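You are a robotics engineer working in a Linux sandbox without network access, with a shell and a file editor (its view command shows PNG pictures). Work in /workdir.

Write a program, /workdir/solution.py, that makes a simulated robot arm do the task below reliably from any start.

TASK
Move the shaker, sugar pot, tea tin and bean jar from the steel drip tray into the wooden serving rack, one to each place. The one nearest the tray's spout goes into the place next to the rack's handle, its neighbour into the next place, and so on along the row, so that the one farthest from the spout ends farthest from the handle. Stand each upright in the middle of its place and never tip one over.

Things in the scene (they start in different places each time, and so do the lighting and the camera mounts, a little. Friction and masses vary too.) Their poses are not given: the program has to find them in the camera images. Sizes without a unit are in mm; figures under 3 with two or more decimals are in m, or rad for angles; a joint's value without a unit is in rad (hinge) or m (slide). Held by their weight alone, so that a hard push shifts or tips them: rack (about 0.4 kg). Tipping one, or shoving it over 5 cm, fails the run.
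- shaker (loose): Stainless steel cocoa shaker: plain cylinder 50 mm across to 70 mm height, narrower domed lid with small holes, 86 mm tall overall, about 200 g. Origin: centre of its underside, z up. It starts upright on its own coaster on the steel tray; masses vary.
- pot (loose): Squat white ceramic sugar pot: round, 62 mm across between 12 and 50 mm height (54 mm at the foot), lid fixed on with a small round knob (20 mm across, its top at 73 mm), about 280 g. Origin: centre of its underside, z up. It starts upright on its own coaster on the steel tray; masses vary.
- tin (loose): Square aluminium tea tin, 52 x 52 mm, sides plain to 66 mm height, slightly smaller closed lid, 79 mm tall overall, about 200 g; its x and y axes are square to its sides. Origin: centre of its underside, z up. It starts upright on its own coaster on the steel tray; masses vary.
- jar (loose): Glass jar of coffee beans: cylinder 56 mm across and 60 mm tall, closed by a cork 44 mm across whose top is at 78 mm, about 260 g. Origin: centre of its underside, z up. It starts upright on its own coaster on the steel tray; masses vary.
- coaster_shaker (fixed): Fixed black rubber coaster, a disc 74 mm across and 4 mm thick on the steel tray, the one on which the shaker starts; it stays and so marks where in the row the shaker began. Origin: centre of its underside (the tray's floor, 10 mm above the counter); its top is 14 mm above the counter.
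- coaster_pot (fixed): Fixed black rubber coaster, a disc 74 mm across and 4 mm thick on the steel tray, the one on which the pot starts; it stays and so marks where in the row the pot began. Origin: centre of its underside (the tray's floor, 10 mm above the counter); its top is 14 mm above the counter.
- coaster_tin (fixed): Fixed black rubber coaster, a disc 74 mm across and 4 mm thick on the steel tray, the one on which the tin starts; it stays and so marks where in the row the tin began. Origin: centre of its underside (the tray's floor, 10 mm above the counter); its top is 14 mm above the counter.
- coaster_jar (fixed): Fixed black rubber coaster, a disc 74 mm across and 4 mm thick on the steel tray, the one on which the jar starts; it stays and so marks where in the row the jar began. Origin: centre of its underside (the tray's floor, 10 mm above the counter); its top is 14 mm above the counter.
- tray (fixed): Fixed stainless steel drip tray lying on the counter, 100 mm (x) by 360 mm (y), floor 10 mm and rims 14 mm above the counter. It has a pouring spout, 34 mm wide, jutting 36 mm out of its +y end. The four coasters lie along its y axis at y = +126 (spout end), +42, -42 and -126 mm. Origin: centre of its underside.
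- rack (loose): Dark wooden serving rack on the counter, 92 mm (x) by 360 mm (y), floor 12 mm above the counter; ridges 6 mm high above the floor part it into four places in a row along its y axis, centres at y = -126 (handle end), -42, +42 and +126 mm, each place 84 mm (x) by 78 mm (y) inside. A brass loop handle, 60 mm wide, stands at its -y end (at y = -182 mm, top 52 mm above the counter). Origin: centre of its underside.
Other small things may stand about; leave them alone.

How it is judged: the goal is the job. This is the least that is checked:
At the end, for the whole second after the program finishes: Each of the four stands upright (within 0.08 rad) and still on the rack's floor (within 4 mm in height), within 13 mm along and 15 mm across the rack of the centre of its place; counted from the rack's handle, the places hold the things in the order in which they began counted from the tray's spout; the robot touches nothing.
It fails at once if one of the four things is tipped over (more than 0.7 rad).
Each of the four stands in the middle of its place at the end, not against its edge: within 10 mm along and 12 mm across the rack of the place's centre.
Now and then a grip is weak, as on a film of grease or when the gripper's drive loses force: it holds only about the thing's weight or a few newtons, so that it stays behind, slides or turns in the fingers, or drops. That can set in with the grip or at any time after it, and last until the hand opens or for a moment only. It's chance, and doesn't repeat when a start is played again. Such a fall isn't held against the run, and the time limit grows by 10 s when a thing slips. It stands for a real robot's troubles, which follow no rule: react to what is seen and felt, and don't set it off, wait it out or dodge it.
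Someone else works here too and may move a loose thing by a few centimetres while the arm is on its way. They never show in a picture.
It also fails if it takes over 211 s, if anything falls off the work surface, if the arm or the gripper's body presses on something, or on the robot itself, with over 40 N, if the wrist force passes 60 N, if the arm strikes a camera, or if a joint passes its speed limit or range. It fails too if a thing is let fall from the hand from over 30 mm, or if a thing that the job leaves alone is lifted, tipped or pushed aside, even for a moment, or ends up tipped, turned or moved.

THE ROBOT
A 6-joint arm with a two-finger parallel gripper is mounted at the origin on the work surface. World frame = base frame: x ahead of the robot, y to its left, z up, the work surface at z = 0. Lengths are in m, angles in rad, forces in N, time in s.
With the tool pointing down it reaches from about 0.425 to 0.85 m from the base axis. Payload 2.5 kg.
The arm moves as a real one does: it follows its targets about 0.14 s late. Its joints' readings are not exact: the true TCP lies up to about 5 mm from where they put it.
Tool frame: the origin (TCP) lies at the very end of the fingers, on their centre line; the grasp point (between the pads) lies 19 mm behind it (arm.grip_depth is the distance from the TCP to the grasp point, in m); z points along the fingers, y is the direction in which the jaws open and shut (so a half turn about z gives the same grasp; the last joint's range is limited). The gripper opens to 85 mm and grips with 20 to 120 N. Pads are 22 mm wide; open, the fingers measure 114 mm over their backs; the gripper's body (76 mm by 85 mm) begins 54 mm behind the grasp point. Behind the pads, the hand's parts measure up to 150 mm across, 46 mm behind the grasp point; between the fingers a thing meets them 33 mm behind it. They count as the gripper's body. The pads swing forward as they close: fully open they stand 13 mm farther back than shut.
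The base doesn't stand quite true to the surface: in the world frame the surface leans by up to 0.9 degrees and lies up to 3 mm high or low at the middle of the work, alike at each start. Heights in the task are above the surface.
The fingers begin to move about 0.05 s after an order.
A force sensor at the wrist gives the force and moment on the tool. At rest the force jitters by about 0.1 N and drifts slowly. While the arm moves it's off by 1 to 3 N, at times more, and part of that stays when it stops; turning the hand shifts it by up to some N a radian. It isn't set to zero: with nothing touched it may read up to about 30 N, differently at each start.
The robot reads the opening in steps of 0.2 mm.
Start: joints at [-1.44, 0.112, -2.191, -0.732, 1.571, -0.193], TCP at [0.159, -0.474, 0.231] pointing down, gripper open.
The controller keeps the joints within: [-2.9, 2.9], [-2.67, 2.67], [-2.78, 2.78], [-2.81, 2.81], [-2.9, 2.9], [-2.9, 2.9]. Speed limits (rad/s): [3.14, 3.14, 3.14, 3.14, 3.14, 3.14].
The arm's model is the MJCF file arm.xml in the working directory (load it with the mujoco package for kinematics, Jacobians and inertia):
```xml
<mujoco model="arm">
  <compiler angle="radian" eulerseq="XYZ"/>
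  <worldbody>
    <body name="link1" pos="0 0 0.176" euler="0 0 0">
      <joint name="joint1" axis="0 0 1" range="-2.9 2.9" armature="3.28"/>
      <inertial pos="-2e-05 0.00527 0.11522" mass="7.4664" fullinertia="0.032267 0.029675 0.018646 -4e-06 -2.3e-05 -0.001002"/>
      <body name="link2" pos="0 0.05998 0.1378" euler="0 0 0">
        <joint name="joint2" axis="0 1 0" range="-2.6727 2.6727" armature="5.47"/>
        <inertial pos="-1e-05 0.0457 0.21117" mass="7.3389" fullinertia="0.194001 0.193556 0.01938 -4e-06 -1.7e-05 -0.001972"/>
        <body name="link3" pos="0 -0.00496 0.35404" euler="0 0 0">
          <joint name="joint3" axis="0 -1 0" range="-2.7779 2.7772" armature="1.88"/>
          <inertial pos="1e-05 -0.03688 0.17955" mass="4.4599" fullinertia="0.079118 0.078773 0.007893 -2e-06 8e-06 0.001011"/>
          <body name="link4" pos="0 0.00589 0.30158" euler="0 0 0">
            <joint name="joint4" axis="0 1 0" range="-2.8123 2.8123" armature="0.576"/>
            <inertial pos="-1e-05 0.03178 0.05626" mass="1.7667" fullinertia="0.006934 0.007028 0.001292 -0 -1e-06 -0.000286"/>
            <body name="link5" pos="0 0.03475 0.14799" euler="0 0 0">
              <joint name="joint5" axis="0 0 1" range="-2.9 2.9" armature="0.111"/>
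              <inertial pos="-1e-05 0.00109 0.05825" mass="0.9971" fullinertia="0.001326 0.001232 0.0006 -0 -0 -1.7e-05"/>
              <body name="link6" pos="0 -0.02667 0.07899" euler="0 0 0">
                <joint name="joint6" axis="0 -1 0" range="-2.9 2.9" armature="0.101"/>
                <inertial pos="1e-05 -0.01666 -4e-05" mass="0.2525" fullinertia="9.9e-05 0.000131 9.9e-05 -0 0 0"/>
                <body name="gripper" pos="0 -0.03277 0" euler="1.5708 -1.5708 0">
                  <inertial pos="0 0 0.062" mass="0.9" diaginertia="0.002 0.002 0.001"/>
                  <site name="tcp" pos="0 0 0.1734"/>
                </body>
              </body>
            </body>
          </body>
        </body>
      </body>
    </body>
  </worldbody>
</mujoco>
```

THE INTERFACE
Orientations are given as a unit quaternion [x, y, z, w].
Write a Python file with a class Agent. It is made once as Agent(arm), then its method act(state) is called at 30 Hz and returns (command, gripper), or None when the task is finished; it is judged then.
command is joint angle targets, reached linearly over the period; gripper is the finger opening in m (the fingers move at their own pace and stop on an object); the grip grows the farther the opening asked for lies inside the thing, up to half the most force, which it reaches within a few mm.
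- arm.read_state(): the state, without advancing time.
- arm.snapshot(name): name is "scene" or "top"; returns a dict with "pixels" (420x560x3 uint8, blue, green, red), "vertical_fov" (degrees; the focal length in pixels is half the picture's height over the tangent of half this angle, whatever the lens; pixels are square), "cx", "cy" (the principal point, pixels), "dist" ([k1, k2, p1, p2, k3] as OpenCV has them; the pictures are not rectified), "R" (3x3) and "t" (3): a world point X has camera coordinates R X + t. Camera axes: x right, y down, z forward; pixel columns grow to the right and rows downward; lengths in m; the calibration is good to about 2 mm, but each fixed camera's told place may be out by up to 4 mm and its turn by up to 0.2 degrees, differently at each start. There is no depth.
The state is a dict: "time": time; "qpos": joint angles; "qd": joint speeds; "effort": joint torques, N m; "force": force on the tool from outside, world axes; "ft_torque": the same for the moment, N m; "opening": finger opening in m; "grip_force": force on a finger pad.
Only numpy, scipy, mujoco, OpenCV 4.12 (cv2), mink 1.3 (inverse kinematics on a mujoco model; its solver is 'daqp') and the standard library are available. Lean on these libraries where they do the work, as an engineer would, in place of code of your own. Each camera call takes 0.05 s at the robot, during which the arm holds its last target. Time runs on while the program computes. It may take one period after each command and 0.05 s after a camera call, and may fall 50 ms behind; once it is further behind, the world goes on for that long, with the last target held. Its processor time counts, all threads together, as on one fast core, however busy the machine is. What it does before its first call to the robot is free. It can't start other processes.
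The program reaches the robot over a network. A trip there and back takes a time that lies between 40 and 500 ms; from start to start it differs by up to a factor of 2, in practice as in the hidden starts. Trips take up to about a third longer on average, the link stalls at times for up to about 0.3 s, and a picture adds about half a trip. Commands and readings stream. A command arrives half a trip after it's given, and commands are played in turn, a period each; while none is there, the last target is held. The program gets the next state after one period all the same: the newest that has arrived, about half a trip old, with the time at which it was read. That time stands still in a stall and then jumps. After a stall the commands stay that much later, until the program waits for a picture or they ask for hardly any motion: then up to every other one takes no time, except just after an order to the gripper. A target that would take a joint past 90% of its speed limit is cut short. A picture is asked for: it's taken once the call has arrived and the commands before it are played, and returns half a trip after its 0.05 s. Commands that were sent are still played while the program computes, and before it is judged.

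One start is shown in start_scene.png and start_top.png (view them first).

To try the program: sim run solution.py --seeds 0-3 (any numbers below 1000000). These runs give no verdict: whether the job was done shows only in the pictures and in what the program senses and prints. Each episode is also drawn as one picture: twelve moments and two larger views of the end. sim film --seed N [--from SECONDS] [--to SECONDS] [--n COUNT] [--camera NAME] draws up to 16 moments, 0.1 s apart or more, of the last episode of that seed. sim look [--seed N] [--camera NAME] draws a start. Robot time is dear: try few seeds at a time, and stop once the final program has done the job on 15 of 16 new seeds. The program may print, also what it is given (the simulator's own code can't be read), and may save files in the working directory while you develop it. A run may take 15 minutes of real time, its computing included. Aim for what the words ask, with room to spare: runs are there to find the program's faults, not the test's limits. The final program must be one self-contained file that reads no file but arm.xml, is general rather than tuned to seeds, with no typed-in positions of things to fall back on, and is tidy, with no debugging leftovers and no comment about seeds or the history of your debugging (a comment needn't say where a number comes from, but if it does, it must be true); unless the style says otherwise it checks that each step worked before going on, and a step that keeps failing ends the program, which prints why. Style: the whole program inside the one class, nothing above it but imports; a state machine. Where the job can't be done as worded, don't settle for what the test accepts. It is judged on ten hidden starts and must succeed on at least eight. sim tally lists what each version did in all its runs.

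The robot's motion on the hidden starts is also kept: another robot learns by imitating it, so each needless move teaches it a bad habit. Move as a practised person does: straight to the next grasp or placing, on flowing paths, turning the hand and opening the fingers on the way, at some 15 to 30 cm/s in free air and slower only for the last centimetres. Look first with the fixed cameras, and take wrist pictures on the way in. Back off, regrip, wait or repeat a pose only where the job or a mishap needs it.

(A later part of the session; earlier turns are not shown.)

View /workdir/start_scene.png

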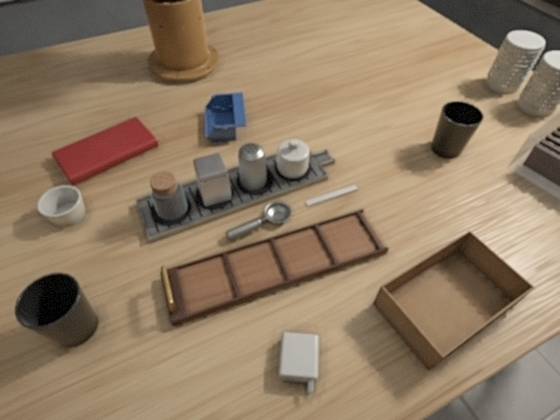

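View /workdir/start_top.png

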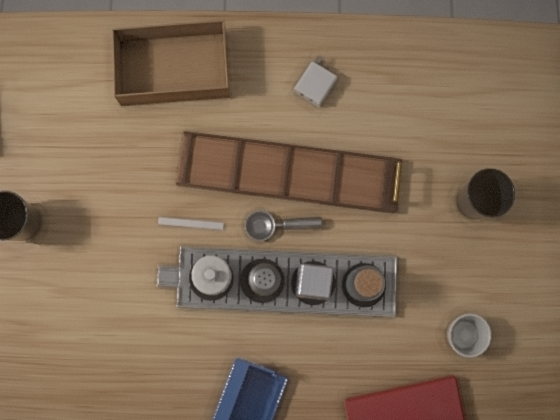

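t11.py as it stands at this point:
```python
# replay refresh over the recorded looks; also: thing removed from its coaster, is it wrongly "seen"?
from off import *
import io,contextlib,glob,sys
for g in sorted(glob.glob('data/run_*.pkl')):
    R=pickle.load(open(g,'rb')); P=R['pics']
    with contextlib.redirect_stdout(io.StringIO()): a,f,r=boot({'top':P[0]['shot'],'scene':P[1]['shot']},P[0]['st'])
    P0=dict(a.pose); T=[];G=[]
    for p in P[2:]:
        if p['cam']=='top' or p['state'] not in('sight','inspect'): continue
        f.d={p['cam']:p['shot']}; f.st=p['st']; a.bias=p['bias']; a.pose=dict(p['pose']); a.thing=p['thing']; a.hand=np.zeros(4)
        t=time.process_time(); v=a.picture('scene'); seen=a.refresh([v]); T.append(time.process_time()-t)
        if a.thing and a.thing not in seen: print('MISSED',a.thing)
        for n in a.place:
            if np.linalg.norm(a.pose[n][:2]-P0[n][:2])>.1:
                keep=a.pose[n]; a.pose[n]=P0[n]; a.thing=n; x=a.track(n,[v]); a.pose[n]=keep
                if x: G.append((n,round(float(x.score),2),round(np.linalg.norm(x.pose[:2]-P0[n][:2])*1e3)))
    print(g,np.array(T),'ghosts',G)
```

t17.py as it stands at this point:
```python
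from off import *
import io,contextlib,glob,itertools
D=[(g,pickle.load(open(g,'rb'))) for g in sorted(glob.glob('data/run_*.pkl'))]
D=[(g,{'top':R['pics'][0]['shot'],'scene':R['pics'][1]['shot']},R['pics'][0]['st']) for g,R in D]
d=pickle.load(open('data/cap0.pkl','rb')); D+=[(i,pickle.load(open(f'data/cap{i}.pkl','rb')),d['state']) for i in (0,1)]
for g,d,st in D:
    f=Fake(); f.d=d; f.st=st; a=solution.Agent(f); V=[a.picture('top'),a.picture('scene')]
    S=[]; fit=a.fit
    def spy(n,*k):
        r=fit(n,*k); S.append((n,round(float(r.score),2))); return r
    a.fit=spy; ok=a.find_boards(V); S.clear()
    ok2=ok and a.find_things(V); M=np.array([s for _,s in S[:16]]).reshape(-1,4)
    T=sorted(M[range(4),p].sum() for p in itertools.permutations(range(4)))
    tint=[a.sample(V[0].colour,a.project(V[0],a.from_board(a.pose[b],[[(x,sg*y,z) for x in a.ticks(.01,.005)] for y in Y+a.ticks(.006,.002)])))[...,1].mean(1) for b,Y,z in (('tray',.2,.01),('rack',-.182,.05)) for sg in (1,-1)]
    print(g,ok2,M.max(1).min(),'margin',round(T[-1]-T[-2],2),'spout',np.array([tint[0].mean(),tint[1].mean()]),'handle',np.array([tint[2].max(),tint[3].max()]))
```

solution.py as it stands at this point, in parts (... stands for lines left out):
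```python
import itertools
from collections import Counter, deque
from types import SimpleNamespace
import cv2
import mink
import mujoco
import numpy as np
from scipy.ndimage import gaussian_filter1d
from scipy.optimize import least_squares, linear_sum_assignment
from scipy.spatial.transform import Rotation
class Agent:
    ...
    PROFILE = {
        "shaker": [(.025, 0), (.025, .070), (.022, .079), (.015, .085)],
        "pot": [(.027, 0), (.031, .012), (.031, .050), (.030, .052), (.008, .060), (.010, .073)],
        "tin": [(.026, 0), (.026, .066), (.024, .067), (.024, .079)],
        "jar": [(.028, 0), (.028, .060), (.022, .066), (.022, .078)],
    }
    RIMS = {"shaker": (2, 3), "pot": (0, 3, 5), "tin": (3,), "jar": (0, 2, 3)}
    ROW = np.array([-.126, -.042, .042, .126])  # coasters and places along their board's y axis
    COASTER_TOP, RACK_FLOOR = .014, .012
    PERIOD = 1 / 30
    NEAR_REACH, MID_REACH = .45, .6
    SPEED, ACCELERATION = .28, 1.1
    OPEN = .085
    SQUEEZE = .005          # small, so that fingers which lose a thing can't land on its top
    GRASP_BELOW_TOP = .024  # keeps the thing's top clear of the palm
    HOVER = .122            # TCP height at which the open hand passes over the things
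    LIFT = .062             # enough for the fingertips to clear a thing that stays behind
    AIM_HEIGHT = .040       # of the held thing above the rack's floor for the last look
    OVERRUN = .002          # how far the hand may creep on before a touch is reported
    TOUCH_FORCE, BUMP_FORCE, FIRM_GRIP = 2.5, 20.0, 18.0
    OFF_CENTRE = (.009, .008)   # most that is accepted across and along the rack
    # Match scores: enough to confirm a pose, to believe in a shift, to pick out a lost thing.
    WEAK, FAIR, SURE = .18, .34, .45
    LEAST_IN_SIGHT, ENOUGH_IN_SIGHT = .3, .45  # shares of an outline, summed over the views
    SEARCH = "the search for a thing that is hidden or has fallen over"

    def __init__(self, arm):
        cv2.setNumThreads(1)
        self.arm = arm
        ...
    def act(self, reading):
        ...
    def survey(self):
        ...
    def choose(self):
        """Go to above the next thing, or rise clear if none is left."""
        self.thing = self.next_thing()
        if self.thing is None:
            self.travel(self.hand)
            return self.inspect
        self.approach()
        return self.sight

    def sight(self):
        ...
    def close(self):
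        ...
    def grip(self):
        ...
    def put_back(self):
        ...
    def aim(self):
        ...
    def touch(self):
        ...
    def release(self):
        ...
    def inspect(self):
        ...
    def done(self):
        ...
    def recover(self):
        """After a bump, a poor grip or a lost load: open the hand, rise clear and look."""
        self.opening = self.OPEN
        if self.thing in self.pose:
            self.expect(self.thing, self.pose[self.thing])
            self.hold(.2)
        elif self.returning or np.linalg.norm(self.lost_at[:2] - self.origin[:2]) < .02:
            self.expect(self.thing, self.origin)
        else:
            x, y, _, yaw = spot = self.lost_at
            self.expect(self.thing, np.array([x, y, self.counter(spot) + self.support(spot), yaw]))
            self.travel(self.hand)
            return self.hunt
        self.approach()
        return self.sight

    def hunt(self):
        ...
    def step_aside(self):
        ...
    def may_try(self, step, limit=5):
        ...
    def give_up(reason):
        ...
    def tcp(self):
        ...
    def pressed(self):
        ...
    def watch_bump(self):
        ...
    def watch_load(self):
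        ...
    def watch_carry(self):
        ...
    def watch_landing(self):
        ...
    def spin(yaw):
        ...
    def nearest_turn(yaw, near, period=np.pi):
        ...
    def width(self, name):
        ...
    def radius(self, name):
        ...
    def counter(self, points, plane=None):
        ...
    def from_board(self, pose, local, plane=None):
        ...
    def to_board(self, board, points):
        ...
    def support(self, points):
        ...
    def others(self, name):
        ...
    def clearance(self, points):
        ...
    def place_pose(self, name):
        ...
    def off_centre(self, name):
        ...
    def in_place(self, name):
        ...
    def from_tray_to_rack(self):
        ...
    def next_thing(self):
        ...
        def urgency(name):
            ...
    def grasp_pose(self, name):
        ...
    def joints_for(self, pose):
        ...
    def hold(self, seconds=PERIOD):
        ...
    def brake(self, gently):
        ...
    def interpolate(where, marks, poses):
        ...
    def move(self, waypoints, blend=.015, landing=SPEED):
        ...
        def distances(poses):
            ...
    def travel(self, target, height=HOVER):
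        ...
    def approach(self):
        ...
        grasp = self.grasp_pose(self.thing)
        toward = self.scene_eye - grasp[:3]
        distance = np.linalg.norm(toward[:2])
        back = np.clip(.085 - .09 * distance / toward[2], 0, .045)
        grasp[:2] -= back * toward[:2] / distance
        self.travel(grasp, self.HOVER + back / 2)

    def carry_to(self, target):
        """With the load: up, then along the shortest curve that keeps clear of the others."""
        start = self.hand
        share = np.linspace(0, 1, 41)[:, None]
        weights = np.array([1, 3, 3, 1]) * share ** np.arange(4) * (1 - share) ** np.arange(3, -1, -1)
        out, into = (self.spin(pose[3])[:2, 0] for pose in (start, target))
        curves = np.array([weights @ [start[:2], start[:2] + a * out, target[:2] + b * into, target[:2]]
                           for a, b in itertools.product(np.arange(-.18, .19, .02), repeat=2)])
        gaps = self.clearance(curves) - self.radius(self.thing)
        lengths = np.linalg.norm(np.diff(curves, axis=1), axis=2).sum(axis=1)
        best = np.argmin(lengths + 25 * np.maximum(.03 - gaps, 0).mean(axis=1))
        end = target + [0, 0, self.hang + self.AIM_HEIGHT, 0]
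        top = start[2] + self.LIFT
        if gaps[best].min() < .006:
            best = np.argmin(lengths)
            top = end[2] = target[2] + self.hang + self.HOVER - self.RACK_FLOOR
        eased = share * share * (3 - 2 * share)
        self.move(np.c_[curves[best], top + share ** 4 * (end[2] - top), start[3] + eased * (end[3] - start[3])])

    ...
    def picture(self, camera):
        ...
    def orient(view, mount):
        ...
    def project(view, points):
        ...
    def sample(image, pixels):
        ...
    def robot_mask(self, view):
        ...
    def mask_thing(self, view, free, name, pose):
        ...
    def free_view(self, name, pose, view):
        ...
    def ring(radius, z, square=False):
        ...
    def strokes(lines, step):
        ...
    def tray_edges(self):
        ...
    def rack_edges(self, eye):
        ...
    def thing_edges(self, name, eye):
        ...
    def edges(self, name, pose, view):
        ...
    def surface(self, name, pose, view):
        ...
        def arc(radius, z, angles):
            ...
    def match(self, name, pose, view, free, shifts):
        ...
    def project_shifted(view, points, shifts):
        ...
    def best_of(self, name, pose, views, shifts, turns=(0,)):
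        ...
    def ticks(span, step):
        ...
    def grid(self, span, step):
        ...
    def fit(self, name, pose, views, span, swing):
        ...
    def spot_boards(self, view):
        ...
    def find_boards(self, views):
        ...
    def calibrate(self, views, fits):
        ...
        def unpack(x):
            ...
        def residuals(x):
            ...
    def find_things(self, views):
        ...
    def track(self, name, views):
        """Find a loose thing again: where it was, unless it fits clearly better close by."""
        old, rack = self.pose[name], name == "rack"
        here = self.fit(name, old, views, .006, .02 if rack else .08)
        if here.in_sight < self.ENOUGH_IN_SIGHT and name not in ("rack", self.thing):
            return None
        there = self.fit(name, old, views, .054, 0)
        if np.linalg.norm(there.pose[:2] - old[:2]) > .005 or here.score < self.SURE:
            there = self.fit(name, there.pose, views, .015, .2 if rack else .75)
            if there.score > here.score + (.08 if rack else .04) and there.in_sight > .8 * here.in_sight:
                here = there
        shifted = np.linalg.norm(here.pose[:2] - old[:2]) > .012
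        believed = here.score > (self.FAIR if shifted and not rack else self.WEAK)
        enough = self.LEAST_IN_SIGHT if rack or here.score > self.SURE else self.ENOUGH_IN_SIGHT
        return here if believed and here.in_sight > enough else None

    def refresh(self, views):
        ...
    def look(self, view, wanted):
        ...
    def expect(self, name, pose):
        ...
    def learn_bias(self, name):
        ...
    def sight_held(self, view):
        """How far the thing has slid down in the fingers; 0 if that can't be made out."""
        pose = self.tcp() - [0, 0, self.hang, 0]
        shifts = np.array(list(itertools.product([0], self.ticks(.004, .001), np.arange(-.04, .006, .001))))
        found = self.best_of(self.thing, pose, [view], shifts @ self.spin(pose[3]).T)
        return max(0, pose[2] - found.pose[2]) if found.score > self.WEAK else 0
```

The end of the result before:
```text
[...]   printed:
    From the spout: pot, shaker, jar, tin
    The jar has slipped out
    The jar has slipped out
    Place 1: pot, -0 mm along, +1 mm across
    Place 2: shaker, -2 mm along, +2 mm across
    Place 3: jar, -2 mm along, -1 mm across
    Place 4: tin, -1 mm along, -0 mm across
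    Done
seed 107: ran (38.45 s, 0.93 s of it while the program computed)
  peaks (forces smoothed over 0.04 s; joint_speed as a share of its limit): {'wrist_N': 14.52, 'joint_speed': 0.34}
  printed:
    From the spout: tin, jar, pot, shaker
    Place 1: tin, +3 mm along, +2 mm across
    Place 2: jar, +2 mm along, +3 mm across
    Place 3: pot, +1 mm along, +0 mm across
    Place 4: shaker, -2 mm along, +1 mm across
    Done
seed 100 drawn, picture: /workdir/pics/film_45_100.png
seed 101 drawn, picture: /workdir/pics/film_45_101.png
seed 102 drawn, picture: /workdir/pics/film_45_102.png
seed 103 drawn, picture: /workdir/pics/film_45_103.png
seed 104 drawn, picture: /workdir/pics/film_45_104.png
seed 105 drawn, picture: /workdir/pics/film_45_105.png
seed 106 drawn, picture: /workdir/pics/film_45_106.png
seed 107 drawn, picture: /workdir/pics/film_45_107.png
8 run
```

```bash
cd /workdir; cat > ends.py <<'E'
import cv2,sys,glob,numpy as np
ims=[]
for s in sys.argv[1:]:
    f=max(glob.glob(f'pics/film_*_{s}.png'),key=lambda p:int(p.split('_')[1])); im=cv2.imread(f)
    t=cv2.resize(np.hstack([im[760:1060,110:490],im[760:1060,720:1100]]),None,fx=1.25,fy=1.25,interpolation=cv2.INTER_CUBIC); cv2.putText(t,s,(5,25),0,.8,(0,255,255),2); ims.append(t)
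cv2.imwrite('pics/ends.png',np.vstack([np.hstack(ims[i:i+2]) for i in range(0,len(ims),2)]))
E
python ends.py 100 101 102 103 104 105 106 107
```

View /workdir/pics/ends.png

View /workdir/pics/film_45_106.png

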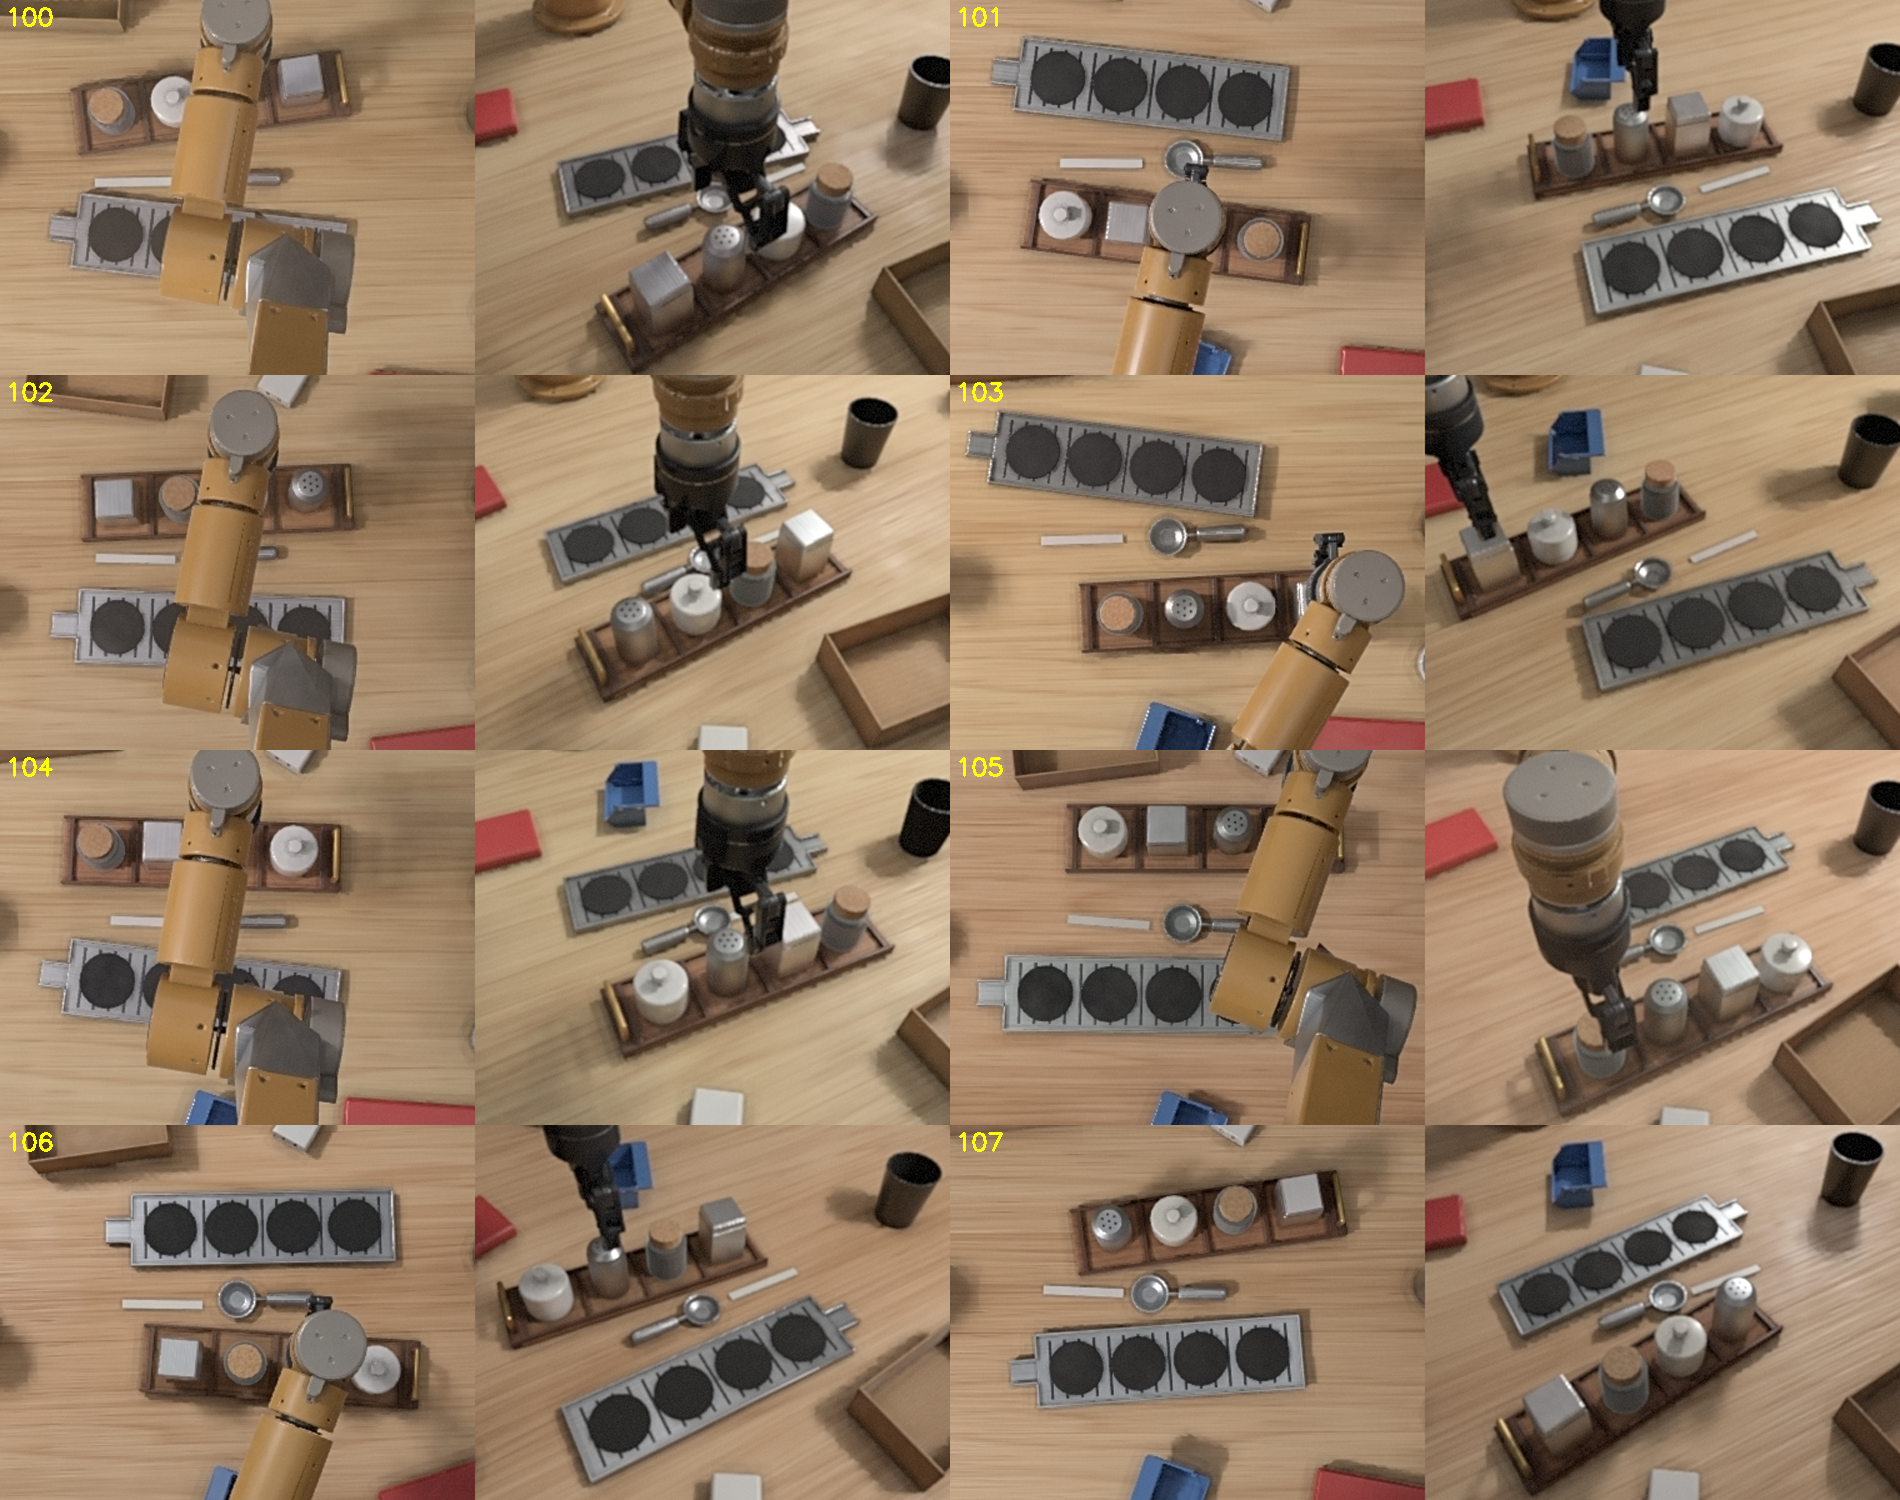

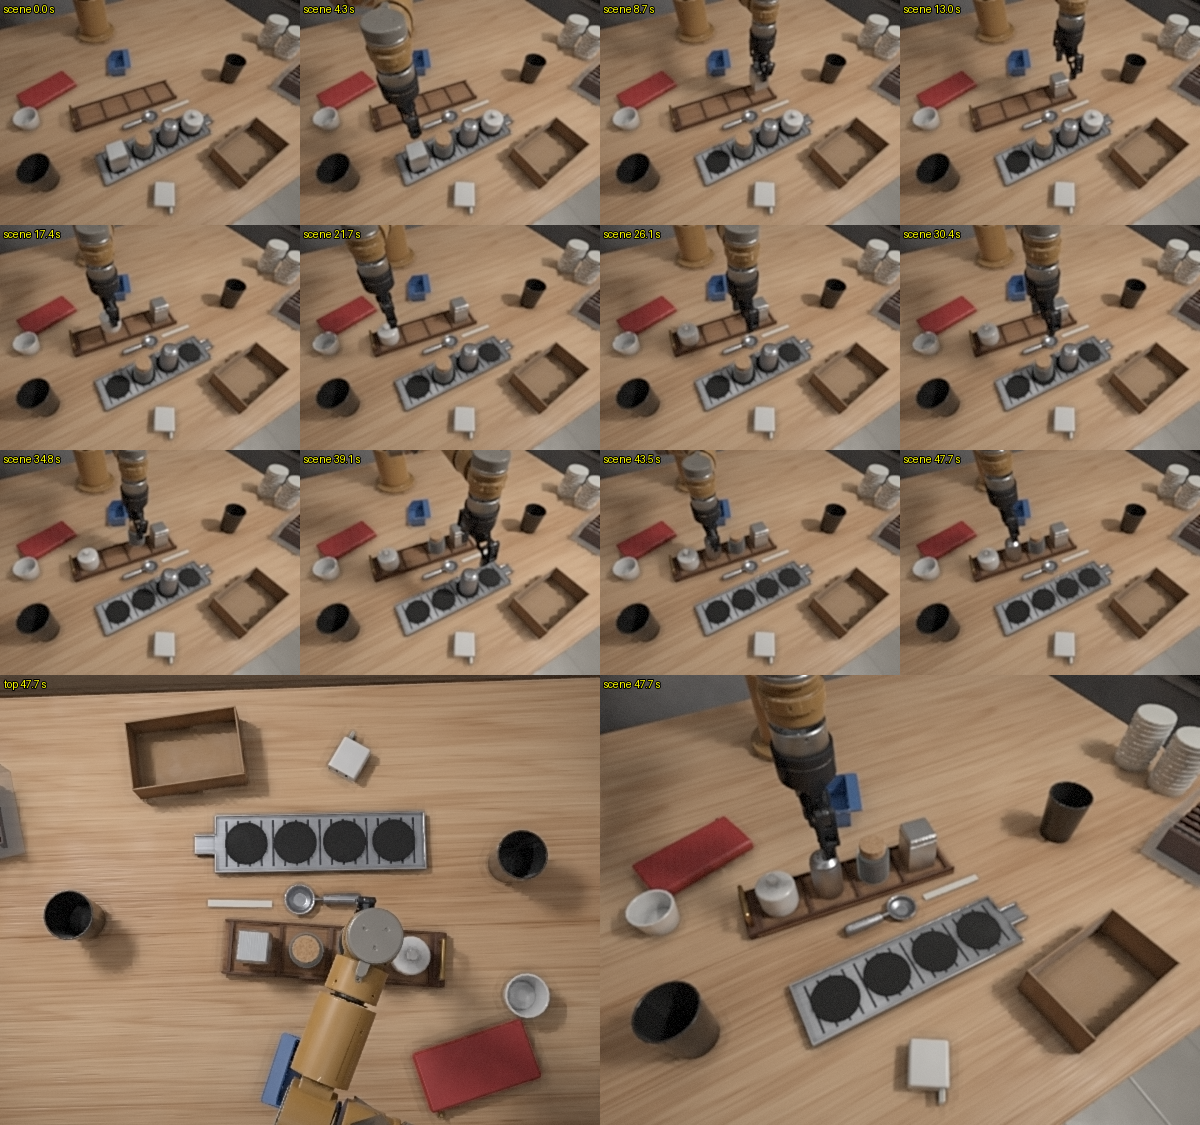

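```bash
cd /workdir; sim film --seed 106 --from 24 --to 31.5 --n 16; python - <<'E'
s=open('solution.py').read()
def rep(a,b,n=1):
    global s
    assert s.count(a)==n,(s.count(a),a); s=s.replace(a,b)
rep('''            self.travel(self.hand)
            return self.inspect''','''            self.withdraw()
            return self.inspect''')
rep('''    def carry_to(self''','''    def withdraw(self):
        """Up and a little towards the base, which leaves the whole rack in view."""
        reach = np.linalg.norm(self.hand[:2])
        back = np.clip(reach - self.NEAR_REACH, 0, .06)
        self.travel(self.hand - [*(back * self.hand[:2] / reach), 0, 0], self.HOVER + .02)

    def carry_to(self''')
rep("WEAK, FAIR, SURE = .18, .34, .45","FAINT, WEAK, FAIR, SURE = .18, .24, .34, .45")
rep("    # Match scores: enough to confirm a pose, to believe in a shift, to pick out a lost thing.","    # Match scores: enough for the rack, to confirm a thing's pose, to believe that it\n    # has shifted, and to pick it out when it is lost.")
rep("(self.FAIR if shifted and not rack else self.WEAK)","(self.FAINT if rack else self.FAIR if shifted else self.WEAK)")
rep("found.pose[2]) if found.score > self.WEAK else 0","found.pose[2]) if found.score > self.WEAK else 0")
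open('solution.py','w').write(s)
E
export OMP_NUM_THREADS=1 OPENBLAS_NUM_THREADS=1; python t11.py | grep -c MISSED; python t17.py | awk '{print $2,$3}' | sort | head -3
```

View /workdir/pics/part_3_106.png

```text
picture: /workdir/pics/part_3_106.png
0
True 0.36
True 0.37
True 0.38
```

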